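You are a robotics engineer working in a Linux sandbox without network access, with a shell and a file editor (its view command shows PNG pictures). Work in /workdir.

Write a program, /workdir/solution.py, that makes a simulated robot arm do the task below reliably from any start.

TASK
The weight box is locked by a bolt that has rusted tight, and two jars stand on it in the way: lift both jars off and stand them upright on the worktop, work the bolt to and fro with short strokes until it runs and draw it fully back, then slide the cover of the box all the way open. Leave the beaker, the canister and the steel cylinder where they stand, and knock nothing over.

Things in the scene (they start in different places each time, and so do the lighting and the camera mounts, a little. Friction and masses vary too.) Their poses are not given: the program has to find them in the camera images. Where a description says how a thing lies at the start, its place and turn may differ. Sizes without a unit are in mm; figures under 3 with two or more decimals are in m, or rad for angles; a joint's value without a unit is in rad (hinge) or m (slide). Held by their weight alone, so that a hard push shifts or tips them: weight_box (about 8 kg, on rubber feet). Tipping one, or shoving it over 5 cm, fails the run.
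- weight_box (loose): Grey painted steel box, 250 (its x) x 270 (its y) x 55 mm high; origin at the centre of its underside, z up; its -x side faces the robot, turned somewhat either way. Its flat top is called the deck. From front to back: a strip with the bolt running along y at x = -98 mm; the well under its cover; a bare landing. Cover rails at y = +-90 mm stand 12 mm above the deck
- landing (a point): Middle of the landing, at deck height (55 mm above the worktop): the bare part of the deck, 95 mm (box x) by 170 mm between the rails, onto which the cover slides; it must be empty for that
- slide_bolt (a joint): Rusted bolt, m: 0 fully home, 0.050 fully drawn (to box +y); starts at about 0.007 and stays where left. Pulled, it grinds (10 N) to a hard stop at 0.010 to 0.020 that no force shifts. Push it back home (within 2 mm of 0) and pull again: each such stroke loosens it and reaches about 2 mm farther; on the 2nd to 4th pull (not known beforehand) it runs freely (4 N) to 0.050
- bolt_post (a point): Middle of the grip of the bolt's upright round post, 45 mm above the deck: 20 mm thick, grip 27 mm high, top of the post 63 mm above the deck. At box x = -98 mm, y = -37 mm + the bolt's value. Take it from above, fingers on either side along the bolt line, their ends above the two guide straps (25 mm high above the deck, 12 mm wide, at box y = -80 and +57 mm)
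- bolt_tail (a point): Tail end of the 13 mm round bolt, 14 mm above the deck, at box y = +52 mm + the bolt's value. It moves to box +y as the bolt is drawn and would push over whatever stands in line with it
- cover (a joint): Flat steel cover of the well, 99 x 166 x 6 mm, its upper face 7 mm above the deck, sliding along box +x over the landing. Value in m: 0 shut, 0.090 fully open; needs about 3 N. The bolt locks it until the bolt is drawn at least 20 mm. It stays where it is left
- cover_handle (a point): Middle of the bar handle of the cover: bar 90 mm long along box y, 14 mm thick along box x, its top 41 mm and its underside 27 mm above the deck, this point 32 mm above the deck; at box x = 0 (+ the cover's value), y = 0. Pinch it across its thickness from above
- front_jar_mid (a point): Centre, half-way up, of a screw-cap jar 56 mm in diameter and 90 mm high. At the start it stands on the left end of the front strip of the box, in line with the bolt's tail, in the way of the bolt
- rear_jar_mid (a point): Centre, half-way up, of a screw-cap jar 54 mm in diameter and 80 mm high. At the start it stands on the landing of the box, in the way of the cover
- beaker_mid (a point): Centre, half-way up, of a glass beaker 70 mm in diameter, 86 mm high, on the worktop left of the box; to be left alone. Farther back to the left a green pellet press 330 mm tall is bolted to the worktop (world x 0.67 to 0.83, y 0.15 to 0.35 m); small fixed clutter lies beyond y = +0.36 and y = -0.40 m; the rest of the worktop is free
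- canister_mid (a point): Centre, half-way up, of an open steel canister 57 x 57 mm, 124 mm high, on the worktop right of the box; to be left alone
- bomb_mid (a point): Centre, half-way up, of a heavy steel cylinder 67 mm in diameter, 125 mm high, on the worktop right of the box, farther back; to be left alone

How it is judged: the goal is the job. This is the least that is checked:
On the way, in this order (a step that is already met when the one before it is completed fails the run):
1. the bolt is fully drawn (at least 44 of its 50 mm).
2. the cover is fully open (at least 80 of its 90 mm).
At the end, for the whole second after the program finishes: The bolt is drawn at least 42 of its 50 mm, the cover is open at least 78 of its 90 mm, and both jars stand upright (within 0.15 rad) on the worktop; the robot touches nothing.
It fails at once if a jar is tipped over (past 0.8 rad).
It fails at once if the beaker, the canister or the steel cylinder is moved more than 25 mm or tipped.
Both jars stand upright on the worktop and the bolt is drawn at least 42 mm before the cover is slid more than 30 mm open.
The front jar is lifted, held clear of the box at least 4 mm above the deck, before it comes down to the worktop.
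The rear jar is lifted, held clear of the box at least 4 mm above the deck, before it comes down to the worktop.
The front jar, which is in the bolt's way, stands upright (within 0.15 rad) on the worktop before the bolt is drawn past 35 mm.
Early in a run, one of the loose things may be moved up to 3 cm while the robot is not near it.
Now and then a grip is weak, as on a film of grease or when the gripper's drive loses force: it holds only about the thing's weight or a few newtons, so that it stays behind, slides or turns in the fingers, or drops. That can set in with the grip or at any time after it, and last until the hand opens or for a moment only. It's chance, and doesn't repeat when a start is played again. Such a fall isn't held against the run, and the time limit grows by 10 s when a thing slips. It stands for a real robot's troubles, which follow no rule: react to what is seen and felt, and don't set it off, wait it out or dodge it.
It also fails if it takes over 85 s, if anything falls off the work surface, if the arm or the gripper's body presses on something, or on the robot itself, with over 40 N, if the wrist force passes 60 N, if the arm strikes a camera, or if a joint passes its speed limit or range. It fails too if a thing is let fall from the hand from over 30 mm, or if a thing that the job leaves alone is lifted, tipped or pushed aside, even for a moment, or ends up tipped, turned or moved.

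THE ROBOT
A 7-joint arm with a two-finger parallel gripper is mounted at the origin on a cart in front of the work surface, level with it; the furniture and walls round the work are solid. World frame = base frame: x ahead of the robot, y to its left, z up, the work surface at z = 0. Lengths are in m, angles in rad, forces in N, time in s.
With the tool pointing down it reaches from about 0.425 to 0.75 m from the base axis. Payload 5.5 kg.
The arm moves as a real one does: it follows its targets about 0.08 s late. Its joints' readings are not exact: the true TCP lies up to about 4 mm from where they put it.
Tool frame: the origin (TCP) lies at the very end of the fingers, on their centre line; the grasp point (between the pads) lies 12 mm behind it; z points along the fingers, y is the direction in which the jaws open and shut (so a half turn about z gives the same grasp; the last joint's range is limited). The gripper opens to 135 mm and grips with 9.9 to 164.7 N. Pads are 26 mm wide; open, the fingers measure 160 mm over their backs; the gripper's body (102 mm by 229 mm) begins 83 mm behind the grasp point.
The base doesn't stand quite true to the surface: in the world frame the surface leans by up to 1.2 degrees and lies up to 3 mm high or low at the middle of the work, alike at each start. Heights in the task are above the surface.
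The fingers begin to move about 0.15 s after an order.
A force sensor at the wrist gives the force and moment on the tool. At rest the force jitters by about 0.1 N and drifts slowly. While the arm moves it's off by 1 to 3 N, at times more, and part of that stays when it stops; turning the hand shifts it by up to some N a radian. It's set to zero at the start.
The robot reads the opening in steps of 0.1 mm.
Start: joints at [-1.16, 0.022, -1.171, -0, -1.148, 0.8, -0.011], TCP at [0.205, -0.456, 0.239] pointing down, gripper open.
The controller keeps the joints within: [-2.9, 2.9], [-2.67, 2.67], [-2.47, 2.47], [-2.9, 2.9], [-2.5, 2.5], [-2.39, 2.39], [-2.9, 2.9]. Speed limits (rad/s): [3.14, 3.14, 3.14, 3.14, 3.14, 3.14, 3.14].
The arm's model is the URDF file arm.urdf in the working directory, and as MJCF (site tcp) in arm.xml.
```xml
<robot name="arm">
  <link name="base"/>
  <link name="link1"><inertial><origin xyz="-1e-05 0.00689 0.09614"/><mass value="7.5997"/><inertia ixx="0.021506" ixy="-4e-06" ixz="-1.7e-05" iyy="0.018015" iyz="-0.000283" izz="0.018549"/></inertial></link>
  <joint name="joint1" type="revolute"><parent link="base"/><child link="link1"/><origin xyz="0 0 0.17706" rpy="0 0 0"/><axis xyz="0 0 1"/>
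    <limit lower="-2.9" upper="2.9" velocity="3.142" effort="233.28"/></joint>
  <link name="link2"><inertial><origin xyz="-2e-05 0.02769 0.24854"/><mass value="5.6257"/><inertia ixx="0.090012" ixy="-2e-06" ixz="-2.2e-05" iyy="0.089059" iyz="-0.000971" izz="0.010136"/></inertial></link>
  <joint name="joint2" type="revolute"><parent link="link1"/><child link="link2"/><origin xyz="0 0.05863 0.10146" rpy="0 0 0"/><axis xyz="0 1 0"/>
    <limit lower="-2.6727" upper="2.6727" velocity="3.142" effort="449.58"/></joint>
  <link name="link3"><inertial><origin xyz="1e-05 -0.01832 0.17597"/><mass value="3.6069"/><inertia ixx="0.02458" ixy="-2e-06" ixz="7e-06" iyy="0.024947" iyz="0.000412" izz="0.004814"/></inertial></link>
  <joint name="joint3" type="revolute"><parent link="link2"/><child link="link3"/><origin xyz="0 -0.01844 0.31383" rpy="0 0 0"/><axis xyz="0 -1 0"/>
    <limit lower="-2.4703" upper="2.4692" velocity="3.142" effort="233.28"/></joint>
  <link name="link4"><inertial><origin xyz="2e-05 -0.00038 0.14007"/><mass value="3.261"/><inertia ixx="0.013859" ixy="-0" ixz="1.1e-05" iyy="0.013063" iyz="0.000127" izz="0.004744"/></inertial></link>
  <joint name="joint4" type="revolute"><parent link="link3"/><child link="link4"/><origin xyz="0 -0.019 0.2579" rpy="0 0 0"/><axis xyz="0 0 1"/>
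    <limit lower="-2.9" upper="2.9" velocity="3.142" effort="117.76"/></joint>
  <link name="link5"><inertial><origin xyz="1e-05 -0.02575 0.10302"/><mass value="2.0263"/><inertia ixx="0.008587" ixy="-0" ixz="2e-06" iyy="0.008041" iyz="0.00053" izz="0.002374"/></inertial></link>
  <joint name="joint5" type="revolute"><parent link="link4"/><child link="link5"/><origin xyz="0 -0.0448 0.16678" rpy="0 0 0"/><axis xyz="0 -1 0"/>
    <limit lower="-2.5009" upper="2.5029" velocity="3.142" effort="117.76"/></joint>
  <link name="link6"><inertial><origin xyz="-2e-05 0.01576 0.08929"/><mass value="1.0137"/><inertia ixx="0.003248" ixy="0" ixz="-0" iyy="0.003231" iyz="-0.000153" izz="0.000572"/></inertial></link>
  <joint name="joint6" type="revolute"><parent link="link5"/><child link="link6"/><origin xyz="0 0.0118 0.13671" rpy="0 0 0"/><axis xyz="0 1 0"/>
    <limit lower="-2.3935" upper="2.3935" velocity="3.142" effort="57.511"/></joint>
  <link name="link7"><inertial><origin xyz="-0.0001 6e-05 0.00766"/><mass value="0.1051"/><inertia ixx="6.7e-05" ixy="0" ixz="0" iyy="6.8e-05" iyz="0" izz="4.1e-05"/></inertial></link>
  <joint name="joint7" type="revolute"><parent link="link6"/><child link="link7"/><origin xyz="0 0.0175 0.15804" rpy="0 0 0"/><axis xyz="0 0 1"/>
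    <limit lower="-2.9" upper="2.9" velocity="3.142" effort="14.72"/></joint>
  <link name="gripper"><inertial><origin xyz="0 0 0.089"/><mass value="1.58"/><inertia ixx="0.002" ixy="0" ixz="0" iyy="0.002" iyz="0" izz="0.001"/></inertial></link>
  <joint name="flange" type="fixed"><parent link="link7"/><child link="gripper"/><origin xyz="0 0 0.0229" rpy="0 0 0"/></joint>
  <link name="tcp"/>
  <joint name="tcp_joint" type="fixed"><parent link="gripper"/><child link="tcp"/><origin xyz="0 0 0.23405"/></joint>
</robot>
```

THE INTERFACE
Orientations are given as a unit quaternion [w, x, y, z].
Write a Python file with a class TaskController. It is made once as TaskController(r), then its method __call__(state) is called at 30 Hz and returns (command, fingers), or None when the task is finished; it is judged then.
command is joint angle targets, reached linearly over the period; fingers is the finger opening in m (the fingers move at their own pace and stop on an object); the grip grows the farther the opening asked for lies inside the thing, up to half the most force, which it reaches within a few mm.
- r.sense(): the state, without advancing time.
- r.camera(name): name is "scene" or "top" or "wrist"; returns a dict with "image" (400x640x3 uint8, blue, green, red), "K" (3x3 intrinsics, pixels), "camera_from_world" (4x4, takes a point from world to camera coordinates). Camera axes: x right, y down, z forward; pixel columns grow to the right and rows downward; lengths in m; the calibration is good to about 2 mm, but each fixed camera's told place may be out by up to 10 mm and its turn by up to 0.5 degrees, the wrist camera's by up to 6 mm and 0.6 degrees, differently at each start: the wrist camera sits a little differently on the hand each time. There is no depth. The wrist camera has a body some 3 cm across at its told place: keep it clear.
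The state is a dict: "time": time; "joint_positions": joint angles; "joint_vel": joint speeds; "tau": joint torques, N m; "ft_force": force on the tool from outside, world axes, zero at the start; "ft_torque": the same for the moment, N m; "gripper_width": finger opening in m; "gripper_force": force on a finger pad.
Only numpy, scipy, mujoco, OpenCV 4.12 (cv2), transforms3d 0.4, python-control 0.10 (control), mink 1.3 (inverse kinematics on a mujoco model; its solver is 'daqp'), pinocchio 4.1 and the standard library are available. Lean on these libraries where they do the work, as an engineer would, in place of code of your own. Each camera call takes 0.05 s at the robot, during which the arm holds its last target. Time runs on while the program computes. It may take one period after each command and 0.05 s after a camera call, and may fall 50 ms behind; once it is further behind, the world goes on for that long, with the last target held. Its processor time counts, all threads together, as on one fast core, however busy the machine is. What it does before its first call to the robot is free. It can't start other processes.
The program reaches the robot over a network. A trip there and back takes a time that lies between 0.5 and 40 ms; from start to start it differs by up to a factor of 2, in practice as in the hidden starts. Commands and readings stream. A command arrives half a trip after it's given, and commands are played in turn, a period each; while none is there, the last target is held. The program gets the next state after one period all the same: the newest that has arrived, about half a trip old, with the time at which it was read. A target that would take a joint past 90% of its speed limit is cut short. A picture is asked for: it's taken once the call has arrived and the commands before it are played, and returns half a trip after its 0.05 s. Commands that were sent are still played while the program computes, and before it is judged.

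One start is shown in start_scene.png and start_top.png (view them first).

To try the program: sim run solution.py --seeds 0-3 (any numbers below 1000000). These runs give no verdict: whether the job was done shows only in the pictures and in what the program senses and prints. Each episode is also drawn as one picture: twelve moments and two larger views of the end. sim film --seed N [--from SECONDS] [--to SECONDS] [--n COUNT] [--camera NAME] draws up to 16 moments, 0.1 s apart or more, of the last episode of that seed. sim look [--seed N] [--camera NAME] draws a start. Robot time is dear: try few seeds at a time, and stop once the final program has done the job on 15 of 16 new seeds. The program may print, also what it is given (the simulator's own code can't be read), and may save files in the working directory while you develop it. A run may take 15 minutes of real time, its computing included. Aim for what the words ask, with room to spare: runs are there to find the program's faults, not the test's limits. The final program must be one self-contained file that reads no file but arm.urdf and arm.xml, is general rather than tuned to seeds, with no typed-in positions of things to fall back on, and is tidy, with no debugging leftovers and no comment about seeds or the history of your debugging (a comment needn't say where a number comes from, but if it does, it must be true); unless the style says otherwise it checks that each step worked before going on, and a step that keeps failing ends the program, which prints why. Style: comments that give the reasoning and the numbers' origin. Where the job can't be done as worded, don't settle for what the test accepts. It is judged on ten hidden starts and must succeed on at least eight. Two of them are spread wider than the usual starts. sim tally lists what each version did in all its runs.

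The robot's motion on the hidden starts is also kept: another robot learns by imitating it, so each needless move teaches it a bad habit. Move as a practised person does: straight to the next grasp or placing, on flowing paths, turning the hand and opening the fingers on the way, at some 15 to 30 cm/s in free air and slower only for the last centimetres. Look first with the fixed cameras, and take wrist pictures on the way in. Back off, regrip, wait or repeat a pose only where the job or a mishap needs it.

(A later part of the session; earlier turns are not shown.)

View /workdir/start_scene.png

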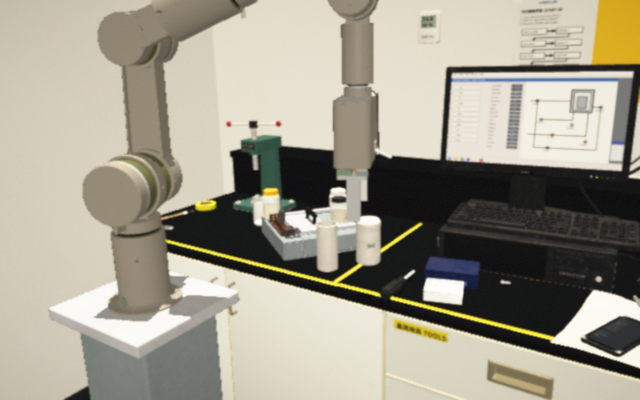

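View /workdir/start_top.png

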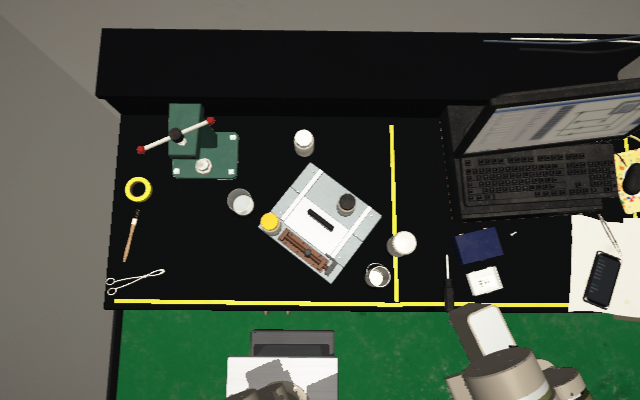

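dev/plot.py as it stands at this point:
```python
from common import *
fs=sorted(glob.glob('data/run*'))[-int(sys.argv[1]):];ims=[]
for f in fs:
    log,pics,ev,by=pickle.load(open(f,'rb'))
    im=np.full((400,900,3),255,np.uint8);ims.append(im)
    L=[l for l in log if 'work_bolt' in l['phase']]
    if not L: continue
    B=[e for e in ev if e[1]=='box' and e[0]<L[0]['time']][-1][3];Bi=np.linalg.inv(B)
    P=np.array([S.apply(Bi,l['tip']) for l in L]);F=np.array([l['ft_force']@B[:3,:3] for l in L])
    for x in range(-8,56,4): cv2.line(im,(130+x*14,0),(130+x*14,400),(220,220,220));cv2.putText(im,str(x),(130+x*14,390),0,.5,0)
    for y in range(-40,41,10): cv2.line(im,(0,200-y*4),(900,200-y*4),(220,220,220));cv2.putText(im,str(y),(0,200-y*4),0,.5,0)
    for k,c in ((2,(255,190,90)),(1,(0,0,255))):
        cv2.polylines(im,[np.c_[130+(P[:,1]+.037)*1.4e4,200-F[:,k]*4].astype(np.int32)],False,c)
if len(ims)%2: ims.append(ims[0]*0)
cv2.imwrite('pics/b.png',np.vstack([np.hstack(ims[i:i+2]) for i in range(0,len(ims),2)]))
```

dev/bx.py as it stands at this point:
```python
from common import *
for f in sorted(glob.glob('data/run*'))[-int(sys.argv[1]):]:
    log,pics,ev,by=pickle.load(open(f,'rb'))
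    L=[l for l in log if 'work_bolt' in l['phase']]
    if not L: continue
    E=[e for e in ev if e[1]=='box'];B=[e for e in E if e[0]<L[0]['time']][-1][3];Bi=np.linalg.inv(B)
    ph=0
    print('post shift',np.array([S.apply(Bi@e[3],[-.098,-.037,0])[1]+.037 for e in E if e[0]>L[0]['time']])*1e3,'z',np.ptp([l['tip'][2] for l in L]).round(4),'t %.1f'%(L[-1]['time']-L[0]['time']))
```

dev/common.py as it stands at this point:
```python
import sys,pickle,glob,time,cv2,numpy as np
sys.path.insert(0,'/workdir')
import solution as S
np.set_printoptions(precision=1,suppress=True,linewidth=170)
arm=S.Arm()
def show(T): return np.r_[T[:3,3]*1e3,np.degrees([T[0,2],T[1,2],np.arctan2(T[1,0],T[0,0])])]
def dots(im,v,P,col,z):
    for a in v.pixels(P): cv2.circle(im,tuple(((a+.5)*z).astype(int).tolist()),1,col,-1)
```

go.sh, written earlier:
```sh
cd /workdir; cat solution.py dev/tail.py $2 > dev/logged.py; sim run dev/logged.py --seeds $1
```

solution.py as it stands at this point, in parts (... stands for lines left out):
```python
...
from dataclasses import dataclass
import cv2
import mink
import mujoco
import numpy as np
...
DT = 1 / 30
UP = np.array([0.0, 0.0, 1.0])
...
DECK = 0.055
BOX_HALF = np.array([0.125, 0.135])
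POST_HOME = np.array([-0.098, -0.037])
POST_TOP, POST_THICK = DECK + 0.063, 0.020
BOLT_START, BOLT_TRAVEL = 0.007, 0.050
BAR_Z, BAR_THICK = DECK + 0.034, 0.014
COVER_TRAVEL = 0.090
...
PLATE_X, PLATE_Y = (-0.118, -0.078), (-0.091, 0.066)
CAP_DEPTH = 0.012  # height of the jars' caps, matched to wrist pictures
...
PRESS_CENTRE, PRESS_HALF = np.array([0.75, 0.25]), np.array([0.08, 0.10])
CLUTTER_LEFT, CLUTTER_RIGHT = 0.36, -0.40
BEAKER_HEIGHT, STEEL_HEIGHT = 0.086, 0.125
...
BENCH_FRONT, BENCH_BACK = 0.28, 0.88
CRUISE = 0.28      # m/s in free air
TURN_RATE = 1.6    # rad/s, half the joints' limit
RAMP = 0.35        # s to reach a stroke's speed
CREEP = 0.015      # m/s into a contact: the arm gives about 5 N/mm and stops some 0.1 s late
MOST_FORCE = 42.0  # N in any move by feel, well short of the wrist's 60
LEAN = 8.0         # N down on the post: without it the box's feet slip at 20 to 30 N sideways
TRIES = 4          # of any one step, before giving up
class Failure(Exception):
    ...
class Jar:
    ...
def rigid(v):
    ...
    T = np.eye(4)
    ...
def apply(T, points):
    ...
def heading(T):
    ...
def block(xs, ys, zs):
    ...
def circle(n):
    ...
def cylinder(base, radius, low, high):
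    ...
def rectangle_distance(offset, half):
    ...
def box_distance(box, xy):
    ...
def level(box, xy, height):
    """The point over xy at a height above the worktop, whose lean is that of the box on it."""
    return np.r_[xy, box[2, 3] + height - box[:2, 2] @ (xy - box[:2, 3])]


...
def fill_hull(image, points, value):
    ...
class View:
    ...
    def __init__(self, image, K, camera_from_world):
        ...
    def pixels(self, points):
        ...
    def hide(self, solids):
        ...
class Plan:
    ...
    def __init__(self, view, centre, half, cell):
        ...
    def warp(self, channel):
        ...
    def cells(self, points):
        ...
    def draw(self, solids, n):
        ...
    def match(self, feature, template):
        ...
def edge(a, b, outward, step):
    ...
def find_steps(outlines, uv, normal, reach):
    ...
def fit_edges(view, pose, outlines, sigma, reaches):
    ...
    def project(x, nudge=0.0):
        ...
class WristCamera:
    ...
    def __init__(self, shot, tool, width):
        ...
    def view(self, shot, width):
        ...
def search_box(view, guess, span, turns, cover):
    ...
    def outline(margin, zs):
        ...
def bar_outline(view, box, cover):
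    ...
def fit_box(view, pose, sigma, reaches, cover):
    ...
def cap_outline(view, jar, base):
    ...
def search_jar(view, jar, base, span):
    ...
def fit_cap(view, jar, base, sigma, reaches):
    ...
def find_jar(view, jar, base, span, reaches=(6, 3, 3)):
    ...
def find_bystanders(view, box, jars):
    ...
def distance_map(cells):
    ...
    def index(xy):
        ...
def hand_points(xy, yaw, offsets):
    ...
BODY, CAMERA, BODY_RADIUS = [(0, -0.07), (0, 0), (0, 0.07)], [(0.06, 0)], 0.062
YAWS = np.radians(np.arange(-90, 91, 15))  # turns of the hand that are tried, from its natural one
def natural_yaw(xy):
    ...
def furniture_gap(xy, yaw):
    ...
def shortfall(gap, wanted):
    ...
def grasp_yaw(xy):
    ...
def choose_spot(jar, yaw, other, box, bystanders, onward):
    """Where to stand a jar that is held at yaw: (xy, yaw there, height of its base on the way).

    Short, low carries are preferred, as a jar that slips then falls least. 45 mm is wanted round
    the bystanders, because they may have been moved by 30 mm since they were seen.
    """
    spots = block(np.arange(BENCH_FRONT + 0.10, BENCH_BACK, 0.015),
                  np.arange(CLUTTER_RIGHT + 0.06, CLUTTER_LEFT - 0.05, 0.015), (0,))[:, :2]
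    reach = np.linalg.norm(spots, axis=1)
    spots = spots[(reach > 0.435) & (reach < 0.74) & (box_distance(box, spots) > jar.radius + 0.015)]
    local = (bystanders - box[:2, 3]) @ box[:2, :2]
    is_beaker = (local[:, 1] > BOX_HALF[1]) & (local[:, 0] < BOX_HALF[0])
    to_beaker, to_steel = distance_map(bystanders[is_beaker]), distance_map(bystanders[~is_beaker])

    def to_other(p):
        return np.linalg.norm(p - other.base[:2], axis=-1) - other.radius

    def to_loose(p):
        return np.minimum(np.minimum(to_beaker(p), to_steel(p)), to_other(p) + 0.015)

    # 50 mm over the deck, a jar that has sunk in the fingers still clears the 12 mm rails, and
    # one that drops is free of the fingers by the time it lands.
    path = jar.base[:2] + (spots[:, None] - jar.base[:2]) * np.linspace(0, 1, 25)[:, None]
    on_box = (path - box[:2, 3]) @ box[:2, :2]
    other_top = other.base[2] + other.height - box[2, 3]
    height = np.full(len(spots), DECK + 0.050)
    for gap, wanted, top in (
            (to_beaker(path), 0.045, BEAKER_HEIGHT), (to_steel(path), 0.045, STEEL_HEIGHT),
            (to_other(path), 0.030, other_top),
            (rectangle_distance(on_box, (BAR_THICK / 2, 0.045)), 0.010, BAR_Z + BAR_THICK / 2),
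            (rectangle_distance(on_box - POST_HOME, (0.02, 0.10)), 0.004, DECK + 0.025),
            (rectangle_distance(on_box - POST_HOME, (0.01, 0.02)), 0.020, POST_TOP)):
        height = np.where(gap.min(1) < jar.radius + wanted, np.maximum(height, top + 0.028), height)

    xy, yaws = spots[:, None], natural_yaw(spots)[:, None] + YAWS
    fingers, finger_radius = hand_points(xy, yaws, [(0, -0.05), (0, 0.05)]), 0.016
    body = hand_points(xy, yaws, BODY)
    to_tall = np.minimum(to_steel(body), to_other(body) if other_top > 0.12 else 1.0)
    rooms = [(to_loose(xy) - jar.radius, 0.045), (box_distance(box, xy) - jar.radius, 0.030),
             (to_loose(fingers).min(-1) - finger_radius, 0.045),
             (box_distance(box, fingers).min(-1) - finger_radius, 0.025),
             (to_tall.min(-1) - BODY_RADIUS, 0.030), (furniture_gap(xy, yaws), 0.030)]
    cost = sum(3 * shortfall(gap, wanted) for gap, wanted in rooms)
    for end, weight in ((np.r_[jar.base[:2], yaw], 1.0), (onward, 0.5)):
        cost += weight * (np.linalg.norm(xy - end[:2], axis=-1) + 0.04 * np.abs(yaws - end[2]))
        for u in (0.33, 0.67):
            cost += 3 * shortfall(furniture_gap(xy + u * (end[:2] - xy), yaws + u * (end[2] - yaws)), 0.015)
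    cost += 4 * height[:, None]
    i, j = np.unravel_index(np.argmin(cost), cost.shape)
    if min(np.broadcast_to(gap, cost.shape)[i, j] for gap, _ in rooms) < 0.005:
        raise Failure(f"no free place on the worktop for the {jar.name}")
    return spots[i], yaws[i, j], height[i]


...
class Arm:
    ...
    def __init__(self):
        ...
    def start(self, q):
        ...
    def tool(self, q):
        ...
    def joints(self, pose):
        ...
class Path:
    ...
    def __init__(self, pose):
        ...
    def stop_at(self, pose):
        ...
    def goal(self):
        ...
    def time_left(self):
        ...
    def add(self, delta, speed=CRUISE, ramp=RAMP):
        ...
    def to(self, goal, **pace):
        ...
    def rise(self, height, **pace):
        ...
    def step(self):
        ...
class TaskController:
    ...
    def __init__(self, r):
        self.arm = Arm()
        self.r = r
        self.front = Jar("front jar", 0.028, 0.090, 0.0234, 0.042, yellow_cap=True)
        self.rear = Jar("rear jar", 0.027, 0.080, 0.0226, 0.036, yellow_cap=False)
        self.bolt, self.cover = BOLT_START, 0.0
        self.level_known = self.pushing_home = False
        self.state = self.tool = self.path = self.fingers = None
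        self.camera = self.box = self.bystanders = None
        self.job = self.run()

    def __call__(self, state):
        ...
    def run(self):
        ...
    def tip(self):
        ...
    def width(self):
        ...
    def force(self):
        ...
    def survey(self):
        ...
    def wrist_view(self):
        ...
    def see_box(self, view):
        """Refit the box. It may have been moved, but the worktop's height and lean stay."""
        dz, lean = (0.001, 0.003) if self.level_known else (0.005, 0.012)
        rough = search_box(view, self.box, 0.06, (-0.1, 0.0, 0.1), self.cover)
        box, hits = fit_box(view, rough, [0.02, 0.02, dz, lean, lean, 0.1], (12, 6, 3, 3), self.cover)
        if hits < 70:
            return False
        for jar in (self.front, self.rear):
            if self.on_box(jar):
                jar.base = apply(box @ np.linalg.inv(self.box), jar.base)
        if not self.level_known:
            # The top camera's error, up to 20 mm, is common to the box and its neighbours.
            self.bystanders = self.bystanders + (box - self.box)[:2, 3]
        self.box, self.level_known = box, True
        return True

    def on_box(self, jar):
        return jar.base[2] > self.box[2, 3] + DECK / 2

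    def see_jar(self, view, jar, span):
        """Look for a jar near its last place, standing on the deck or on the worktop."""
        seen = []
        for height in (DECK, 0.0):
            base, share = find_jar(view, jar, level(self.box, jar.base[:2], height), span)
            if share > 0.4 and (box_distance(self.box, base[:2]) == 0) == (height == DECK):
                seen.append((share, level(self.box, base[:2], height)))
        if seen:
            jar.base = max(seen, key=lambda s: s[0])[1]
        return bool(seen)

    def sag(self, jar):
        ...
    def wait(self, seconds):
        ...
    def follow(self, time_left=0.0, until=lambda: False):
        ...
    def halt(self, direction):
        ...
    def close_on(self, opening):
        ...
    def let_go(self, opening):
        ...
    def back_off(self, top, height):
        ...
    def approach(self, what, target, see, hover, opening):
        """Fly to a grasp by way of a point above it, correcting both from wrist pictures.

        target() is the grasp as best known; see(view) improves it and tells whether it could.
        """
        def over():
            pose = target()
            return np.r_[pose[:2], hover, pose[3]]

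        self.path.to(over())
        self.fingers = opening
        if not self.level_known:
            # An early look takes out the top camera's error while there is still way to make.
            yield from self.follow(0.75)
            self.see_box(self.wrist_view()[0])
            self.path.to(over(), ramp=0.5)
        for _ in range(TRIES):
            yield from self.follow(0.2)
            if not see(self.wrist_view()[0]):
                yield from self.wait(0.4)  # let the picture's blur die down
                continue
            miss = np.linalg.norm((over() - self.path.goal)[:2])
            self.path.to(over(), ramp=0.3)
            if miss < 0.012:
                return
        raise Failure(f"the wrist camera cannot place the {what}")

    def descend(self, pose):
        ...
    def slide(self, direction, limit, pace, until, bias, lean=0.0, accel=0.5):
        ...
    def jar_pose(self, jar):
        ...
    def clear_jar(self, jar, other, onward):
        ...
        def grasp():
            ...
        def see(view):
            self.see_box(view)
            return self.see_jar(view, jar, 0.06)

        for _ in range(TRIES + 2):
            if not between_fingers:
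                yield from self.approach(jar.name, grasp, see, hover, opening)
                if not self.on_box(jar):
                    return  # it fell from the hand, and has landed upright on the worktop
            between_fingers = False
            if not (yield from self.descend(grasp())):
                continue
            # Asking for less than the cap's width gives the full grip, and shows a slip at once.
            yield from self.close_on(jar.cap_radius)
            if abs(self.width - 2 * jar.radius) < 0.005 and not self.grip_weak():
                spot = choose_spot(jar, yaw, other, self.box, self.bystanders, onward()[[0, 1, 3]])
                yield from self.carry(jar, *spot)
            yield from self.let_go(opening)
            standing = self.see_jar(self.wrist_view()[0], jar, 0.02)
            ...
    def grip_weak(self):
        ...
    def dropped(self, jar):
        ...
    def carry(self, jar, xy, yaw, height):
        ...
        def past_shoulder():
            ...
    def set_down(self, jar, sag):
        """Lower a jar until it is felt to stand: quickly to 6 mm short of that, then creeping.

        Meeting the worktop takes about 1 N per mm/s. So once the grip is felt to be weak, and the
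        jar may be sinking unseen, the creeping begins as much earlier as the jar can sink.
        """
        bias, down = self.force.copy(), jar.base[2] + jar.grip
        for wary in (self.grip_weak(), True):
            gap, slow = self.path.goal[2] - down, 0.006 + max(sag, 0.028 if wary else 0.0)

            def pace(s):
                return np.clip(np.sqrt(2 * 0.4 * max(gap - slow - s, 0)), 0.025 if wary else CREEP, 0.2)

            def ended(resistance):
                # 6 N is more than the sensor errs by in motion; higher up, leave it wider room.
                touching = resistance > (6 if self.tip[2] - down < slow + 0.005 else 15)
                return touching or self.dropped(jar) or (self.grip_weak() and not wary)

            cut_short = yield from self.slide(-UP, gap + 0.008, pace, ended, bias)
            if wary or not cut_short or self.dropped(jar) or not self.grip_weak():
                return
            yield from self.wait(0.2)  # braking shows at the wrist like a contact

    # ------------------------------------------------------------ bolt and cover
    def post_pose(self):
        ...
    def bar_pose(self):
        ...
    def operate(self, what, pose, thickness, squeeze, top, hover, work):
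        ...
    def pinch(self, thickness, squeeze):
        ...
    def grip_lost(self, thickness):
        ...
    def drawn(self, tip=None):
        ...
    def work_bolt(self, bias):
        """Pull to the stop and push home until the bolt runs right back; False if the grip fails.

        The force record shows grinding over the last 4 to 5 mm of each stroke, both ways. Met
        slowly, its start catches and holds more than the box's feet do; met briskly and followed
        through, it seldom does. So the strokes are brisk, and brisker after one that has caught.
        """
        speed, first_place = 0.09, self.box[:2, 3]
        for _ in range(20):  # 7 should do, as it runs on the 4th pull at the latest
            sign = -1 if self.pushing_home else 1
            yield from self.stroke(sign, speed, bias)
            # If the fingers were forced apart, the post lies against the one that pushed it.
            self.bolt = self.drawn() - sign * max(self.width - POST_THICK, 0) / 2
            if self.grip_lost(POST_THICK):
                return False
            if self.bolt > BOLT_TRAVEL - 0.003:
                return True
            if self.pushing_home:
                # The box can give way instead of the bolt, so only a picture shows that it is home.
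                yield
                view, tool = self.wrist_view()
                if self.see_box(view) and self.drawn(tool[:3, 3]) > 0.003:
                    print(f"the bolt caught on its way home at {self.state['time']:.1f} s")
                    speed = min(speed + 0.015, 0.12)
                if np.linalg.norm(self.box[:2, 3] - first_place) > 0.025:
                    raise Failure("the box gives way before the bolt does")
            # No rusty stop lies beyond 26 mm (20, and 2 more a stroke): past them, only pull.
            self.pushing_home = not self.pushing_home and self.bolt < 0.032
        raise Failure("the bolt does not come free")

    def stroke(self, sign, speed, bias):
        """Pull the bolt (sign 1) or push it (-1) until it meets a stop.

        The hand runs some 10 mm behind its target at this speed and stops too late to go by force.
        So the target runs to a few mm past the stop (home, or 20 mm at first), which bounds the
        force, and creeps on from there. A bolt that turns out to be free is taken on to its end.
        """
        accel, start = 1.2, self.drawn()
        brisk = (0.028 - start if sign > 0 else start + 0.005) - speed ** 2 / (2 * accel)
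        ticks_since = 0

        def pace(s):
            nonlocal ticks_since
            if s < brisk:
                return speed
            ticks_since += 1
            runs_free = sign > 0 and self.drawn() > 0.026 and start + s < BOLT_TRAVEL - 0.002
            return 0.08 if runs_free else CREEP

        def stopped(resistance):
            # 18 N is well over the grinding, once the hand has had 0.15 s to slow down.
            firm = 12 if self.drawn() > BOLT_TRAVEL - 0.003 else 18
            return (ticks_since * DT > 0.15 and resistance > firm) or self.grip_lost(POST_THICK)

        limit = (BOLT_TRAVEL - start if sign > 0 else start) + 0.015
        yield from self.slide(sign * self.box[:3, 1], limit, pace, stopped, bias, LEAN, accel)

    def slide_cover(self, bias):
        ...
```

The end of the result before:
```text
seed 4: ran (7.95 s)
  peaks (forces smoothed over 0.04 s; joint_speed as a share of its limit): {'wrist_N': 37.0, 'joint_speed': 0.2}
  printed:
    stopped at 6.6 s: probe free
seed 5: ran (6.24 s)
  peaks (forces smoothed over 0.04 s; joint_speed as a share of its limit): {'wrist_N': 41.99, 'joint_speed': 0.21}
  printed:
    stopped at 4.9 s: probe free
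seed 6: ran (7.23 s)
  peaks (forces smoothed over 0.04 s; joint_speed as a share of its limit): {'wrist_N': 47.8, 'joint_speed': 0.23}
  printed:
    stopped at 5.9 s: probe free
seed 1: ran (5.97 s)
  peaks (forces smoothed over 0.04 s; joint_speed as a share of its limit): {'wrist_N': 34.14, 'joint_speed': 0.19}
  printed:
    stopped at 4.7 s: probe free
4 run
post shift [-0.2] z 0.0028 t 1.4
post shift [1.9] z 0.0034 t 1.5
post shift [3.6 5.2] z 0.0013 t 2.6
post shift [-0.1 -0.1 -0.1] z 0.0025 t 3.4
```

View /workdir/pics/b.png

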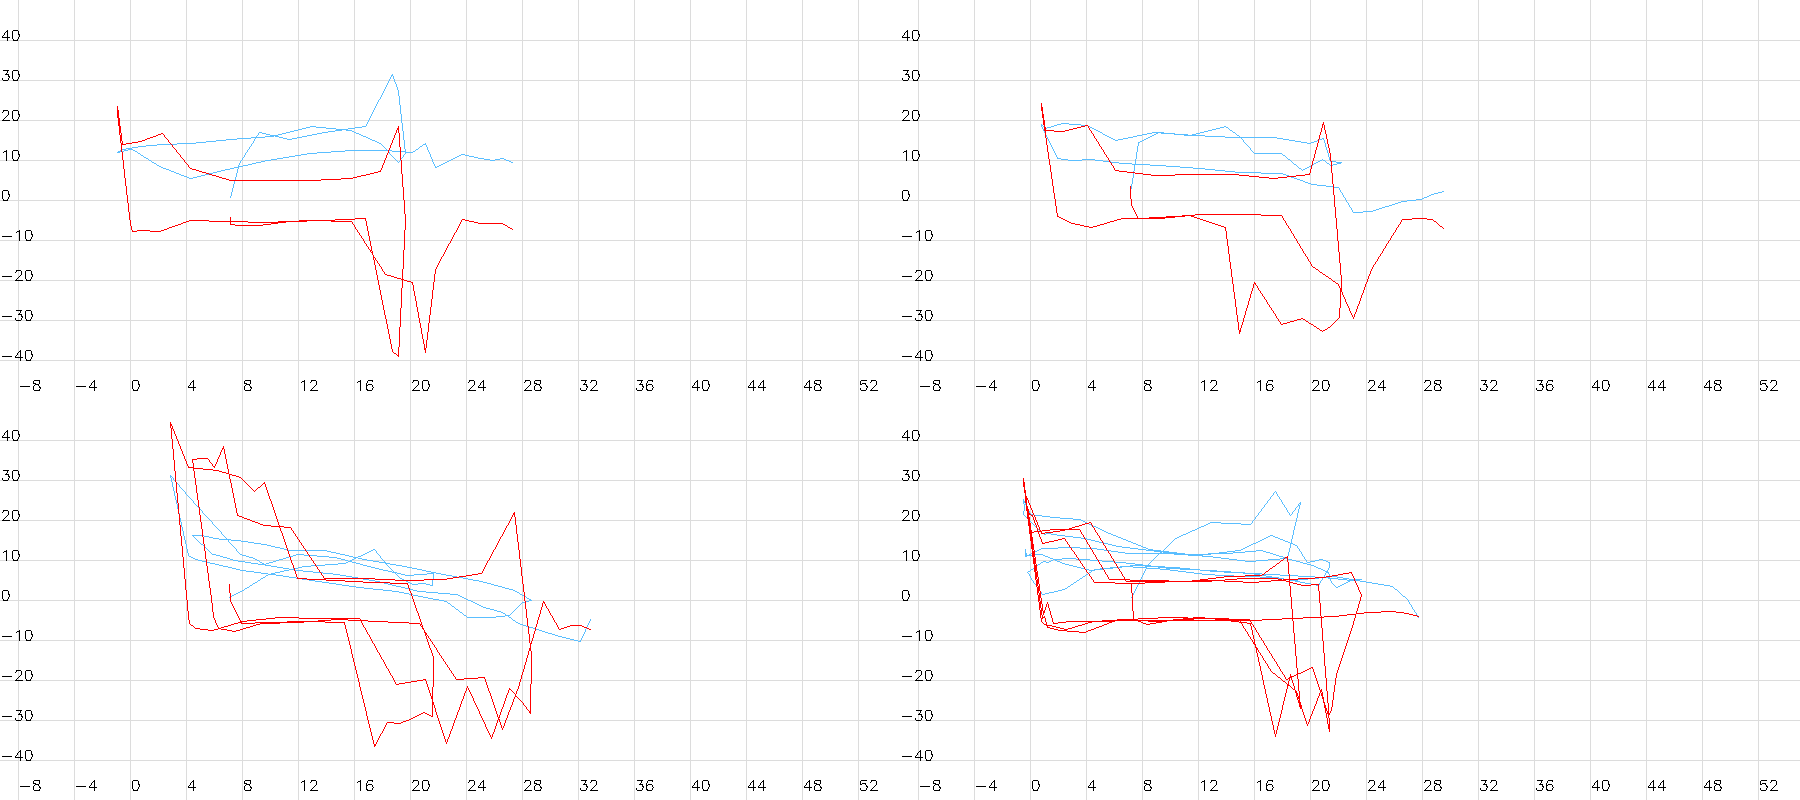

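```bash
cd /workdir; python - <<'E'
s=open('solution.py').read()
def rep(a,b):
    global s
    assert a in s,a
    s=s.replace(a,b)
rep("speed, first_place = 0.09,","speed, first_place = 0.08,")
rep('''        brisk = (0.028 - start if sign > 0 else start + 0.005) - speed ** 2 / (2 * accel)
''','''        brisk = (0.020 - start if sign > 0 else start) + 0.06 * speed - speed ** 2 / (2 * accel)
''')
rep("min(speed + 0.015, 0.12)","min(speed + 0.02, 0.12)")
rep("self.drawn() > 0.026 and start","self.drawn() > 0.024 and start")
open('solution.py','w').write(s)
E
bash dev/go.sh 4,5,6,1,2,0 dev/x1.py | grep -v drawn; python dev/plot.py 6; python dev/bx.py 6
```

View /workdir/pics/b.png

```text
seed 4: ran (8.12 s)
  peaks (forces smoothed over 0.04 s; joint_speed as a share of its limit): {'wrist_N': 36.02, 'joint_speed': 0.2}
  printed:
    stopped at 6.8 s: probe free
seed 5: ran (6.41 s)
  peaks (forces smoothed over 0.04 s; joint_speed as a share of its limit): {'wrist_N': 39.14, 'joint_speed': 0.21}
  printed:
    stopped at 5.1 s: probe free
seed 6: ran (8.4 s, 0.07 s of it while the program computed)
  peaks (forces smoothed over 0.04 s; joint_speed as a share of its limit): {'wrist_N': 47.47, 'joint_speed': 0.23}
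  printed:
    stopped at 7.1 s: probe free
seed 1: ran (6.21 s)
  peaks (forces smoothed over 0.04 s; joint_speed as a share of its limit): {'wrist_N': 33.1, 'joint_speed': 0.19}
  printed:
    stopped at 4.9 s: probe free
seed 2: ran (6.51 s)
  peaks (forces smoothed over 0.04 s; joint_speed as a share of its limit): {'wrist_N': 40.98, 'joint_speed': 0.2}
  printed:
    stopped at 5.2 s: probe free
seed 0: ran (8.24 s)
  peaks (forces smoothed over 0.04 s; joint_speed as a share of its limit): {'wrist_N': 41.0, 'joint_speed': 0.21}
  printed:
    stopped at 6.9 s: probe free
6 run
post shift [-0.1] z 0.0028 t 1.6
post shift [0.] z 0.0033 t 1.8
post shift [-0.1 -0.1 -0.1] z 0.0025 t 3.6
post shift [2.5 3.7 3.7] z 0.0014 t 3.7
post shift [-0.9] z 0.0024 t 1.6
post shift [0.9 1.  0.9] z 0.0029 t 3.6
```

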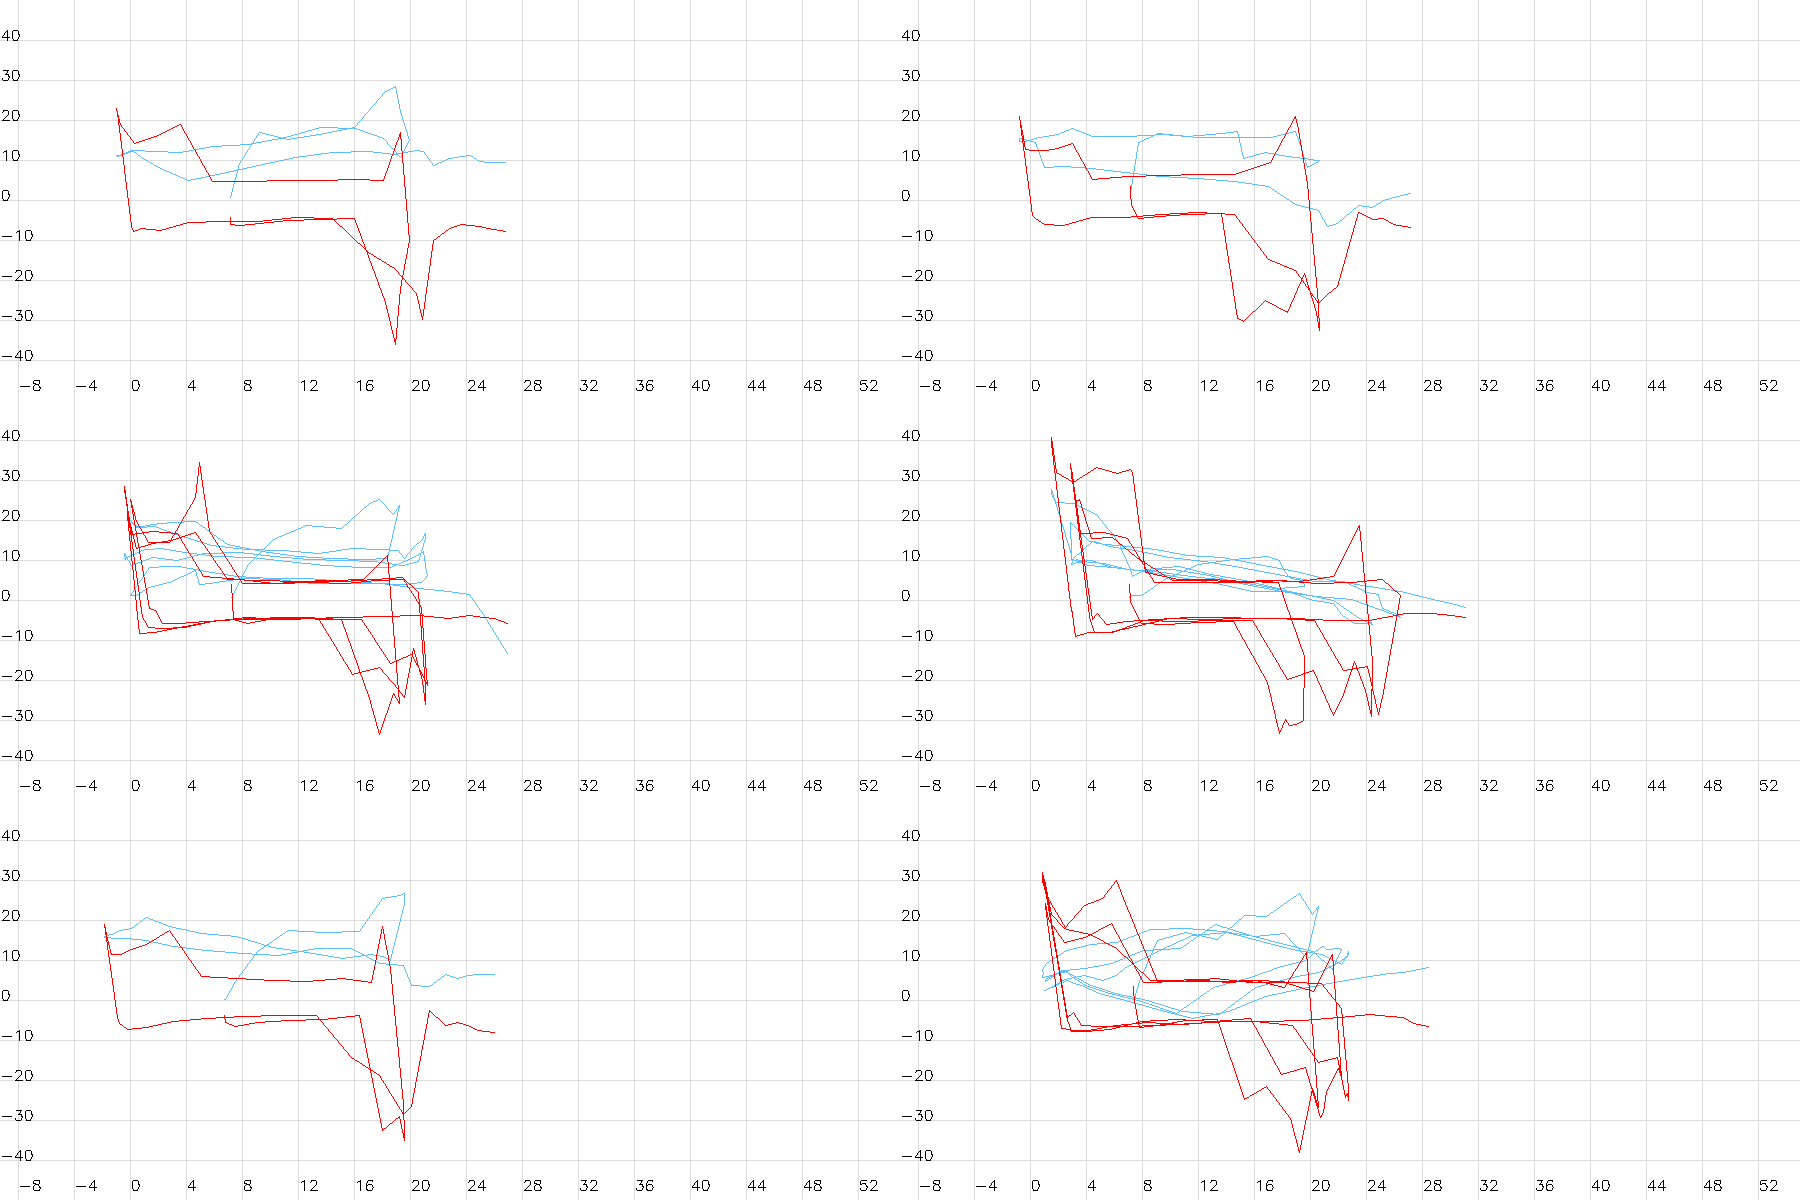

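```bash
cd /workdir; python - <<'E'
s=open('solution.py').read()
def rep(a,b):
    global s
    assert a in s,a
    s=s.replace(a,b)
rep("self.level_known = self.pushing_home = False","self.pushing_home = False\n        self.looks = 0  # wrist pictures in which the box has been fitted")
rep("dz, lean = (0.001, 0.003) if self.level_known else (0.005, 0.012)","dz, tilt = ((0.005, 0.012), (0.003, 0.012), (0.002, 0.006), (0.001, 0.003))[min(self.looks, 3)]")
rep("[0.02, 0.02, dz, lean, lean, 0.1]","[0.02, 0.02, dz, tilt, tilt, 0.1]")
rep("It may have been moved, but the worktop's height and lean stay.","It may have been moved, but the worktop's height and tilt only get surer.")
rep("whose lean is that","whose tilt is that")
rep("if not self.level_known:","if self.looks == 0:")
rep("self.box, self.level_known = box, True","self.box, self.looks = box, self.looks + 1")
rep("def see_jar(self, view, jar, span):","def see_jar(self, view, jar, span, least):")
rep('''standing on the deck or on the worktop."""''','''standing on the deck or on the worktop.

        least is the share of the cap's outline that must agree; a lying jar shows no round cap.
        """''')
rep("if share > 0.4 and (box","if share > least and (box")
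rep("self.see_jar(view, jar, 0.06)","self.see_jar(view, jar, 0.06, 0.4)")
rep("            standing = self.see_jar(self.wrist_view()[0], jar, 0.02)","            standing = self.see_jar(self.wrist_view()[0], jar, 0.02, 0.3)  # the hand hides part of it")
rep("gap + 0.008, pace","gap + 0.012, pace")
rep('''    to_tall = np.minimum(to_steel(body), to_other(body) if other_top > 0.12 else 1.0)
''','''    to_post = np.linalg.norm(body - apply(box, np.r_[POST_HOME, 0])[:2], axis=-1)
    to_tall = np.minimum(np.minimum(to_steel(body), to_post), to_other(body) if other_top > 0.12 else 1.0)
''')
rep("    fingers, finger_radius = hand","    # The fingers, opened, reach down beside the jar; the body comes down to about 0.13 m.\n    fingers, finger_radius = hand")
open('solution.py','w').write(s)
E
cat > dev/plan.py <<'E'
from common import *
# bystander places in the box frame, from the logs
for f in sorted(glob.glob('data/run*'))[-6:]:
    log,pics,ev,by=pickle.load(open(f,'rb'));B=ev[0][3];m=np.zeros((300,300),np.uint8);ij=(by/.005+[0,150]).astype(int);m[ij[:,0],ij[:,1]]=1
    n,_,st,c=cv2.connectedComponentsWithStats(cv2.dilate(m,np.ones((2,2))));c=(c[1:,::-1]-[0,150])*.005
    print(show(B)[[0,1,5]],[(((x-B[:2,3])@B[:2,:2])*1e3).round().tolist() for x in c if x[0]<.75 and x[1]<.3])
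rng=np.random.default_rng(0);ims=[];fails=0;stat=[]
disc=lambda c,r:(lambda g:g[np.linalg.norm(g,axis=1)<r]+c)(S.block(*[np.arange(-.04,.041,.005)]*2,(0,))[:,:2])
for k in range(300):
    B=S.rigid([rng.uniform(.48,.63),rng.uniform(-.19,.03),0,0,0,np.radians(rng.uniform(-50,28))]);w=lambda x,y:S.apply(B,(x,y,0))[:2]
    u=lambda:rng.uniform(-.025,.025)
    by=np.vstack([disc(w(-.06+2*u(),.235+u()),.035),disc(w(-.05+u(),-.225+u()),.03),disc(w(.08+u(),-.225+u()),.034),disc(np.array([.78,-.05]),.03)])
    F=S.Jar('f',.028,.09,.023,.042,True,S.apply(B,(-.097,.104,.055)));Rr=S.Jar('r',.027,.08,.022,.036,False,S.apply(B,(.085,rng.uniform(-.045,.045),.055)))
    im=np.full((330,300,3),255,np.uint8);P=lambda p:(int(150-p[1]*350),int(330-(p[0]-.1)*380))
    try:
        for j,o,nx in ((Rr,F,np.r_[F.base[:2],S.grasp_yaw(F.base[:2])]),(F,Rr,np.r_[w(-.098,-.03),S.heading(B)+np.pi])):
            xy,yaw,h=S.choose_spot(j,S.grasp_yaw(j.base[:2]),o,B,by,nx)
            stat.append([np.linalg.norm(xy-j.base[:2]),h,np.linalg.norm(by-xy,axis=1).min()-j.radius,S.box_distance(B,xy)-j.radius,S.furniture_gap(xy,np.array(yaw)),S.furniture_gap(j.base[:2],np.array(S.grasp_yaw(j.base[:2])))])
            cv2.line(im,P(j.base),P(xy),(0,0,255));cv2.circle(im,P(xy),10,(0,0,255));cv2.polylines(im,[np.array([P(p) for p in S.hand_points(xy,np.array(yaw),[(.051,.115),(.051,-.115),(-.051,-.115),(-.051,.115)])])],True,(0,180,0));j.base=np.r_[xy,0]
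    except S.Failure: fails+=1
    for b in by: cv2.circle(im,P(b),1,0)
    cv2.polylines(im,[np.array([P(w(*c)) for c in((-.125,-.135),(-.125,.135),(.125,.135),(.125,-.135))])],True,0);cv2.rectangle(im,P((.67,.15)),P((.83,.35)),(255,0,0));cv2.rectangle(im,P((.28,-.4)),P((.88,.36)),(180,180,180));ims.append(im)
print(fails);print(np.percentile(stat,[0,2,10,50,90,100],axis=0)*1e3)
cv2.imwrite('pics/b.png',np.vstack([np.hstack(ims[i:i+6]) for i in (0,6,12)]))
E
python dev/plan.py; for a in "0.6 1" "1.4 0.85" "0.8 1.25"; do echo gain,gamma $a; python dev/replay.py $a | cut -c1-230; done
```

View /workdir/pics/b.png

```text
[558.3 -58.4 -22. ] [[-54.0, -224.0], [109.0, -230.0], [-72.0, 235.0], [47.0, 317.0]]
[ 536.5 -130.2   12.2] [[-81.0, 232.0], [-71.0, -235.0], [113.0, -234.0], [249.0, 307.0]]
[ 558.3 -149.1  -11.3] [[-4.0, -206.0], [-67.0, 231.0], [111.0, -205.0], [87.0, 396.0]]
[532.2 -82.2  -9.8] [[-69.0, -235.0], [-115.0, 239.0], [114.0, -236.0], [132.0, 340.0]]
[578.8 -27.7   2.4] [[-71.0, 229.0], [-10.0, -223.0], [103.0, -224.0], [152.0, 253.0]]
[510.1 -96.6 -22.3] [[-12.0, -223.0], [91.0, -236.0], [-28.0, 214.0], [71.0, 377.0]]
0
[[ 84.9 105.   37.5  19.1  25.  -25.6]
 [ 85.9 105.   41.9  27.6  29.1  21.9]
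 [ 90.5 105.   48.3  30.1  33.4  39. ]
 [140.3 105.  108.5  39.6  88.4 107.9]
 [287.3 146.  171.6 109.6 186.7 188.3]
 [444.9 173.  240.6 210.  227.4 269. ]]
gain,gamma 0.6 1
gain,gamma 1.4 0.85
gain,gamma 0.8 1.25
Traceback (most recent call last):
  File "/workdir/dev/replay.py", line 27, in <module>
    ok=c.see_jar(v,j,.06 if 'approach' in p['where'] else .02);d=np.abs(j.base*1e3-e[4]).max();r+=('' if ok else '!JAR')+('(j%.0f)'%d if d>1 else '')
TypeError: TaskController.see_jar() missing 1 required positional argument: 'least'
Traceback (most recent call last):
  File "/workdir/dev/replay.py", line 27, in <module>
    ok=c.see_jar(v,j,.06 if 'approach' in p['where'] else .02);d=np.abs(j.base*1e3-e[4]).max();r+=('' if ok else '!JAR')+('(j%.0f)'%d if d>1 else '')
TypeError: TaskController.see_jar() missing 1 required positional argument: 'least'
Traceback (most recent call last):
  File "/workdir/dev/replay.py", line 27, in <module>
    ok=c.see_jar(v,j,.06 if 'approach' in p['where'] else .02);d=np.abs(j.base*1e3-e[4]).max();r+=('' if ok else '!JAR')+('(j%.0f)'%d if d>1 else '')
TypeError: TaskController.see_jar() missing 1 required positional argument: 'least'
```

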